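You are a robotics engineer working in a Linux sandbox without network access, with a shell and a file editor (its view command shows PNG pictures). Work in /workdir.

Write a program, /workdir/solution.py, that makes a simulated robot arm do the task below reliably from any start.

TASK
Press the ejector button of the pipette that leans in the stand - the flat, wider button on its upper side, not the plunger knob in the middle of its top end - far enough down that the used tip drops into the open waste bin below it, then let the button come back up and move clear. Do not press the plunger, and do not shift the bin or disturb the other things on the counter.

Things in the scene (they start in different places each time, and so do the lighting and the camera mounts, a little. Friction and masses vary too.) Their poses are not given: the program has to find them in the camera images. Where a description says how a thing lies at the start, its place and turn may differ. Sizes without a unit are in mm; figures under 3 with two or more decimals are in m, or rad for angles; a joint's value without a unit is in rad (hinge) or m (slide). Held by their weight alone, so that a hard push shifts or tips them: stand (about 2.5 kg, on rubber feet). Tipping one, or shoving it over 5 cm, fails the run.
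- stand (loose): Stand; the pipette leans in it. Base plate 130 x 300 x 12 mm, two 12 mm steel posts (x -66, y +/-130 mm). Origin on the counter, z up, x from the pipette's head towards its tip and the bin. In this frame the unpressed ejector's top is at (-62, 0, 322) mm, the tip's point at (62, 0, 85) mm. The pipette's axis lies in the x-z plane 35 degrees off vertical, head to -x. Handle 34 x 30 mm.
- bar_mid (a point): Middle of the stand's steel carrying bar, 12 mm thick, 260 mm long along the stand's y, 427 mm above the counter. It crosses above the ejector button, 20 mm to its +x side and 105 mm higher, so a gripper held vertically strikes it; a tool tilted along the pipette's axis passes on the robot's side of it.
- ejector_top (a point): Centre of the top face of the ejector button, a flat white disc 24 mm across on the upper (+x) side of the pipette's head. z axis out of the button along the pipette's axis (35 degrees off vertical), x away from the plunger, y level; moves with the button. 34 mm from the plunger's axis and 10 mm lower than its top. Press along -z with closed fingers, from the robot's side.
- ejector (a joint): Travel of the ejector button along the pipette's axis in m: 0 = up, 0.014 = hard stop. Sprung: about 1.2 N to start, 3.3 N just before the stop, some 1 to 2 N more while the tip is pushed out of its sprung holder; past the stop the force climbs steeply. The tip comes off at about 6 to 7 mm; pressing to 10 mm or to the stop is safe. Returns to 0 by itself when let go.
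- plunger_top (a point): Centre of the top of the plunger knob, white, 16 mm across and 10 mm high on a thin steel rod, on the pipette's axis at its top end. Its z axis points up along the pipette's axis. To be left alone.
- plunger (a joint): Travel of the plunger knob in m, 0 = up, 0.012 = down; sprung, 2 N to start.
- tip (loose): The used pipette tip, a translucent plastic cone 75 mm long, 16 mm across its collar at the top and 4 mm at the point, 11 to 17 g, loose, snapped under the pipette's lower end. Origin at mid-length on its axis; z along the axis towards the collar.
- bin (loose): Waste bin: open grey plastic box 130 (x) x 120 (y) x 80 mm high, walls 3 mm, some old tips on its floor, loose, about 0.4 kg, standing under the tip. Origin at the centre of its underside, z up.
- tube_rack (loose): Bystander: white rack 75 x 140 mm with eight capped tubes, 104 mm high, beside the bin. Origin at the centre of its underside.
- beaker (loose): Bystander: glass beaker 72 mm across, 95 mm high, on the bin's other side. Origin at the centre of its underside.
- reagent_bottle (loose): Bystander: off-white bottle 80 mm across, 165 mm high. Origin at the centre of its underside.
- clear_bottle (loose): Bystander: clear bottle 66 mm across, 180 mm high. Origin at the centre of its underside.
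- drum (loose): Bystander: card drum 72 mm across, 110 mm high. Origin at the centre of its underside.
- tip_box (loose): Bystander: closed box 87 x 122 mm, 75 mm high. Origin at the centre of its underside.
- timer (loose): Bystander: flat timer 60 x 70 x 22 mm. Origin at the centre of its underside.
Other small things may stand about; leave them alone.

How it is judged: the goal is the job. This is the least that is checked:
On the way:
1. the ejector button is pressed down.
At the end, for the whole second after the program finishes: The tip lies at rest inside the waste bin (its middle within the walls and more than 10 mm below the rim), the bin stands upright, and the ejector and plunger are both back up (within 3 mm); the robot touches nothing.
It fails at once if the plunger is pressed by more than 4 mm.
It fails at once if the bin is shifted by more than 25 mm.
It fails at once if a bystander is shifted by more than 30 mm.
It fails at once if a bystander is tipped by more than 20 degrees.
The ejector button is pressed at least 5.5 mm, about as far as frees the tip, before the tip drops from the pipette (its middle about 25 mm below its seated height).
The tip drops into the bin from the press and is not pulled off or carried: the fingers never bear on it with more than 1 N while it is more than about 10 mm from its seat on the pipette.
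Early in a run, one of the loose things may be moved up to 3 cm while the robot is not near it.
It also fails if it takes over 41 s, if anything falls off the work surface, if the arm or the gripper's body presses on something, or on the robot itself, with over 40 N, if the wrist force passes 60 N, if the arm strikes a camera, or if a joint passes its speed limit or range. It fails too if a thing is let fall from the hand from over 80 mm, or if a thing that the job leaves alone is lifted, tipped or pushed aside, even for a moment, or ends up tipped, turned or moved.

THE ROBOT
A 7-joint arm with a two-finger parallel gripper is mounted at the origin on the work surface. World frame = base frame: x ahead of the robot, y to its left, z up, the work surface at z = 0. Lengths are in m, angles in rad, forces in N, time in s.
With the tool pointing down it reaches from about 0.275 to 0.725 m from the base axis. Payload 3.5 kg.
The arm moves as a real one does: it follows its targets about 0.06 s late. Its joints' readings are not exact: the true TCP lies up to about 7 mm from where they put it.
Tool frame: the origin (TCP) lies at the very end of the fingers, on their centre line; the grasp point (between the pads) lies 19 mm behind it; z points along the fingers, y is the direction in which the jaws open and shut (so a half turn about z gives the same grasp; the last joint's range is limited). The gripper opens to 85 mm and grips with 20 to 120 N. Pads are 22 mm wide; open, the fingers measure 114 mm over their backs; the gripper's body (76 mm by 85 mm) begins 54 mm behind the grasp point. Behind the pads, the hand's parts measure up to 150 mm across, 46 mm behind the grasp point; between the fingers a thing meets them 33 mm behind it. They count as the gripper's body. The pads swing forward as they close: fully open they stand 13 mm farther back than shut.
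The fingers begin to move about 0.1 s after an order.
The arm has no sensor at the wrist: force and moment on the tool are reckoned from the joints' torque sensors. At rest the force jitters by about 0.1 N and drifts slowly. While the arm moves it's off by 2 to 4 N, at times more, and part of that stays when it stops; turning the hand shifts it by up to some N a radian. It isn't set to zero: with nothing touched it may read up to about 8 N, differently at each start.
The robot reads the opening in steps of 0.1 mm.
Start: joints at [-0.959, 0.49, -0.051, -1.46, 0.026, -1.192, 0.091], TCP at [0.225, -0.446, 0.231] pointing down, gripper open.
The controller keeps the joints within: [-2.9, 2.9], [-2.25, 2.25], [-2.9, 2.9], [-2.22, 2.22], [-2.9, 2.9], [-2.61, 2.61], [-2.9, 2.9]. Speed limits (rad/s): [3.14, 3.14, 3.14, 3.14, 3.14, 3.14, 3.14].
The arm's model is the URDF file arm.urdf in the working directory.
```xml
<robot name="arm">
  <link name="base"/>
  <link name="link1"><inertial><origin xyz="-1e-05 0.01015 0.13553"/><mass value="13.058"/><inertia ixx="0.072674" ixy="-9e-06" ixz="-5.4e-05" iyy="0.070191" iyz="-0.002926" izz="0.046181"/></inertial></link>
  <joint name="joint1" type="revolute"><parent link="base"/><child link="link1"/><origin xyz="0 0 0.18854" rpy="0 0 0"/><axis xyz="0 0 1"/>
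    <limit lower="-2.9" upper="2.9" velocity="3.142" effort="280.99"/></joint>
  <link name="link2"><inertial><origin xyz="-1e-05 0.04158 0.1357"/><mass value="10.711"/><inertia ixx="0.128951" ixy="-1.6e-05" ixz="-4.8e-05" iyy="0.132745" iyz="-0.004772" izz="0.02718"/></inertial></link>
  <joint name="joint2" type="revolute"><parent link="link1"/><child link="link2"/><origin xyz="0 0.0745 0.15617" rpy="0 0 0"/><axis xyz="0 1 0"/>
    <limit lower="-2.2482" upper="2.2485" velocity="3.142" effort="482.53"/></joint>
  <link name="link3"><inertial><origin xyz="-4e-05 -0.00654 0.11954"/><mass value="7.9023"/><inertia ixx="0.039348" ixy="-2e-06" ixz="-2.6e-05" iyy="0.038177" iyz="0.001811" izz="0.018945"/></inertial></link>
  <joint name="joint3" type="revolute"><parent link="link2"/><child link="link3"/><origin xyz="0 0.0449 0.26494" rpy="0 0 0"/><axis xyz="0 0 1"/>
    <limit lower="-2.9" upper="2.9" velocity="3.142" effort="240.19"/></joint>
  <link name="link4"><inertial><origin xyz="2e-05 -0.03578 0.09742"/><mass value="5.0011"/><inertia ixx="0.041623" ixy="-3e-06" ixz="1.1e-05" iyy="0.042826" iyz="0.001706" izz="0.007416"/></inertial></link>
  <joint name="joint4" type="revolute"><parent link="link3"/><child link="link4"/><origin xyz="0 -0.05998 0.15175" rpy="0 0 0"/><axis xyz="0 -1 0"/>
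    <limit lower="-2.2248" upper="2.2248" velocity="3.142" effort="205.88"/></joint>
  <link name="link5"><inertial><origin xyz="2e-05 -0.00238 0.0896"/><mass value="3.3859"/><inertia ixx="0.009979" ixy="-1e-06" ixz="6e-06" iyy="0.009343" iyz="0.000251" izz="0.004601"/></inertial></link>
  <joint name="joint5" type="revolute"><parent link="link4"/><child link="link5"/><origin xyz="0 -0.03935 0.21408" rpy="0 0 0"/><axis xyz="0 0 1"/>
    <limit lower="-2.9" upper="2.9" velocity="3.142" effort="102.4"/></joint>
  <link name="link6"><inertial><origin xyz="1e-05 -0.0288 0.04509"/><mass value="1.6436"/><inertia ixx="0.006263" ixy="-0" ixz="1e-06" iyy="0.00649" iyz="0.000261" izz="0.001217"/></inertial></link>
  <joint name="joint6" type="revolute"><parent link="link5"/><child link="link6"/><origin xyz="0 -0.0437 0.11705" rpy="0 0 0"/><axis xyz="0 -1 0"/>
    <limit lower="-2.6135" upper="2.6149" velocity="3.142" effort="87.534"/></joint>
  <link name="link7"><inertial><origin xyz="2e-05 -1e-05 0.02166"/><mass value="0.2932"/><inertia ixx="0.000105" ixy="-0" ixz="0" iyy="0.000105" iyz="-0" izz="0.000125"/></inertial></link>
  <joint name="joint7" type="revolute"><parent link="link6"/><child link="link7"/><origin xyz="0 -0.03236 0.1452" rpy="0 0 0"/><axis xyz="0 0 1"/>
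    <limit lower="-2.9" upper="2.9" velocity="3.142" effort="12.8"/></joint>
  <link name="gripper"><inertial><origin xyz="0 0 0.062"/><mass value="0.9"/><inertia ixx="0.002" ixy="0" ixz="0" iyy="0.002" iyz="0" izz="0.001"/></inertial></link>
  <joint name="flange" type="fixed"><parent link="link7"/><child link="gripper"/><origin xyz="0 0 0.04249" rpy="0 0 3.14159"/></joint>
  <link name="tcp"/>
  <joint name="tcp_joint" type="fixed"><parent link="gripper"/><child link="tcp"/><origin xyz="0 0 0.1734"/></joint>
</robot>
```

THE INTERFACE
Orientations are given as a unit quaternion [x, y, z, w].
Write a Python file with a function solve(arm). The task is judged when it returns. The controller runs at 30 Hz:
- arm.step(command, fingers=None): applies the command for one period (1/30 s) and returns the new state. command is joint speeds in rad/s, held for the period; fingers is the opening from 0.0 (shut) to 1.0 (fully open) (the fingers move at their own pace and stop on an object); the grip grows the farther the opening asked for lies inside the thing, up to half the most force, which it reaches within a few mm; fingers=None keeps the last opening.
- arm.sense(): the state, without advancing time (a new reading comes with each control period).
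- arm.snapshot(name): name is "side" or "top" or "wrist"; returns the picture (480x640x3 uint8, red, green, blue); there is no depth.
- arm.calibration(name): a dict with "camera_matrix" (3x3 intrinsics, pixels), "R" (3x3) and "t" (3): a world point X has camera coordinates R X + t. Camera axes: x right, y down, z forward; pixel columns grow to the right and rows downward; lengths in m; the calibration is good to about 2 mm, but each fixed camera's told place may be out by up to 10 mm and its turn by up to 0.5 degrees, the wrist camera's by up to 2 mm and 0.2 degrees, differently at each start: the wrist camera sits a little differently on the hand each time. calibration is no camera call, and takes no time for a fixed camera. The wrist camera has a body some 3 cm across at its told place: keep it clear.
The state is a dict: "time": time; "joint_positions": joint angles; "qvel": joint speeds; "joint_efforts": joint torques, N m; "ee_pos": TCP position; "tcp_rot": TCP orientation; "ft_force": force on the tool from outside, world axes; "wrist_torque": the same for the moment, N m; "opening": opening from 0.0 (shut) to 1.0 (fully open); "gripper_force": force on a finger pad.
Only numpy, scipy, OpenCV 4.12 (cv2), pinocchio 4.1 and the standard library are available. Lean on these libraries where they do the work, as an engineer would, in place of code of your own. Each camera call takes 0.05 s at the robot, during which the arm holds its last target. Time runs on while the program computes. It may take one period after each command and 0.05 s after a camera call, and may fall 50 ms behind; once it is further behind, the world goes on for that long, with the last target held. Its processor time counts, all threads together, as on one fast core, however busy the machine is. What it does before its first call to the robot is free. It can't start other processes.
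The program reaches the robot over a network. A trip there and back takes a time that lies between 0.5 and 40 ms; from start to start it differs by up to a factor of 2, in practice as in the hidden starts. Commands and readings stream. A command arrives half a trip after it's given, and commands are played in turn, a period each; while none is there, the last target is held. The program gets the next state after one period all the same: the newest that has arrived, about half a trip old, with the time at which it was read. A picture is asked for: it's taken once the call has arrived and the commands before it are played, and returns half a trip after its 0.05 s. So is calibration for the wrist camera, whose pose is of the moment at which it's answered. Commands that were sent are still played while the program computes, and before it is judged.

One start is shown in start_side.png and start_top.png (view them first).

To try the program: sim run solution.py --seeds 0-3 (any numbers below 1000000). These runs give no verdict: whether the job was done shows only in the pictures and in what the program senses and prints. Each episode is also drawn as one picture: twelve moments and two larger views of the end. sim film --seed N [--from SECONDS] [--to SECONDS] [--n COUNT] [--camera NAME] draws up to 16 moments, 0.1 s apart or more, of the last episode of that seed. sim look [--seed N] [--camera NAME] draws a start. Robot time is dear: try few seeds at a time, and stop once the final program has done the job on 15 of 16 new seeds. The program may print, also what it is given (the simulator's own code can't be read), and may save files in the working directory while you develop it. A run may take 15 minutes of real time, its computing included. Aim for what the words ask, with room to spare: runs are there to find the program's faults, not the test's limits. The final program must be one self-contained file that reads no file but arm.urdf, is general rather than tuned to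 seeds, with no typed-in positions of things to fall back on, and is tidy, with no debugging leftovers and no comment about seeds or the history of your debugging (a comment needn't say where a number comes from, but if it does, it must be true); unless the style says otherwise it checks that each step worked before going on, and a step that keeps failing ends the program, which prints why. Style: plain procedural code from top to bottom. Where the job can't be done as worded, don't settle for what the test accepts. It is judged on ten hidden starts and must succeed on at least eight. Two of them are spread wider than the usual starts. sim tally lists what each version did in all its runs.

View /workdir/start_side.png

View /workdir/start_top.png

```bash
cd /workdir; ls -la; sim --help; sim run --help; sim look --help; nproc; python3 -c "import matplotlib; print(1)"
```

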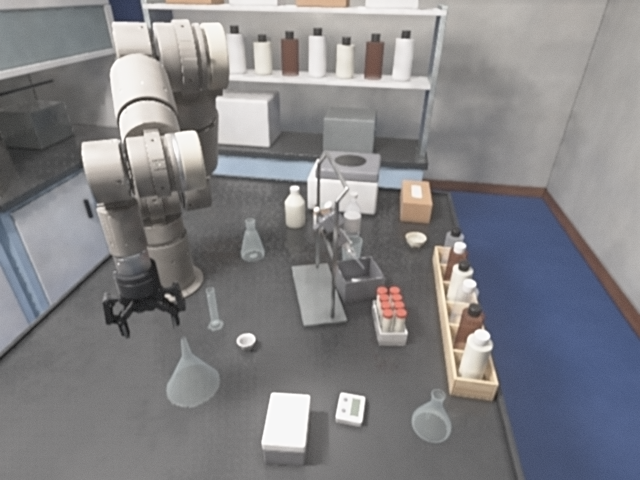

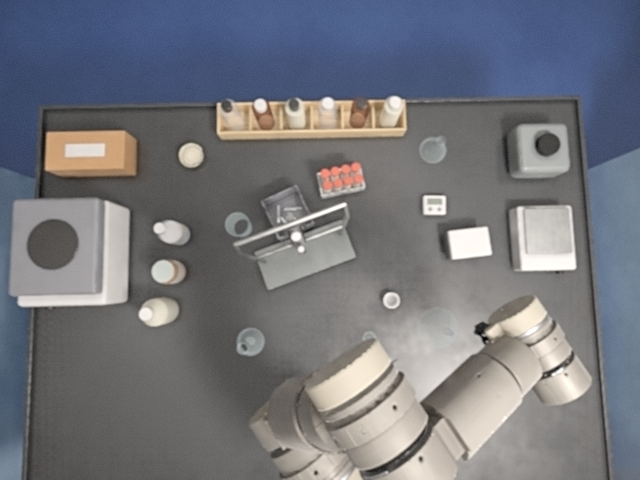

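```text
total 788
drwxr-xr-x  3 agent agent   4096 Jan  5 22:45 .
drwxr-xr-x 23 root  root    4096 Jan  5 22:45 ..
-rw-r--r--  1 agent agent   3506 Jan  1  1970 arm.urdf
drwxr-xr-x  2 agent agent   4096 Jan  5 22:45 pics
-rw-r--r--  1 agent agent 391972 Jan  1  1970 start_side.png
-rw-r--r--  1 agent agent 396073 Jan  1  1970 start_top.png
usage: sim [-h] {run,look,film,tally} ...

positional arguments:
  {run,look,film,tally}

options:
  -h, --help            show this help message and exit
usage: sim run [-h] [--seeds SEEDS] [--film] program

positional arguments:
  program

options:
  -h, --help     show this help message and exit
  --seeds SEEDS
  --film
usage: sim look [-h] [--seed SEED] [--camera CAMERA]

options:
  -h, --help       show this help message and exit
  --seed SEED
  --camera CAMERA
4
Traceback (most recent call last):
  File "<string>", line 1, in <module>
    import matplotlib; print(1)
    ^^^^^^^^^^^^^^^^^
ModuleNotFoundError: No module named 'matplotlib'
```

```bash
cd /workdir; for s in 0 1 2 3; do sim look --seed $s --camera top; done; sim look --seed 0 --camera wrist; sim look --seed 0; ls -la pics; sim tally
```

```bash
cd /workdir; python3 -c "
import cv2,numpy as np
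a=cv2.imread('start_top.png')[160:310,210:390];b=cv2.imread('start_side.png')[140:340,260:420]
a=cv2.resize(a,None,fx=16/3,fy=16/3,interpolation=cv2.INTER_CUBIC);b=cv2.resize(b,None,fx=4,fy=4,interpolation=cv2.INTER_CUBIC)
cv2.imwrite('/tmp/z.png',np.hstack([a,b]))"
```

View /tmp/z.png

```text
picture: /workdir/pics/look_1.png
picture: /workdir/pics/look_2.png
picture: /workdir/pics/look_3.png
picture: /workdir/pics/look_4.png
picture: /workdir/pics/look_5.png
picture: /workdir/pics/look_6.png
total 2280
drwxr-xr-x 2 agent agent   4096 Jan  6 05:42 .
drwxr-xr-x 3 agent agent   4096 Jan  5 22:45 ..
-rw-r--r-- 1 agent agent 388693 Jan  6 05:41 look_1.png
-rw-r--r-- 1 agent agent 385917 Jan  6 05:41 look_2.png
-rw-r--r-- 1 agent agent 398386 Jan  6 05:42 look_3.png
-rw-r--r-- 1 agent agent 387514 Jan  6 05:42 look_4.png
-rw-r--r-- 1 agent agent 348826 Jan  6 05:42 look_5.png
-rw-r--r-- 1 agent agent 402014 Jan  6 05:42 look_6.png
no runs yet
```

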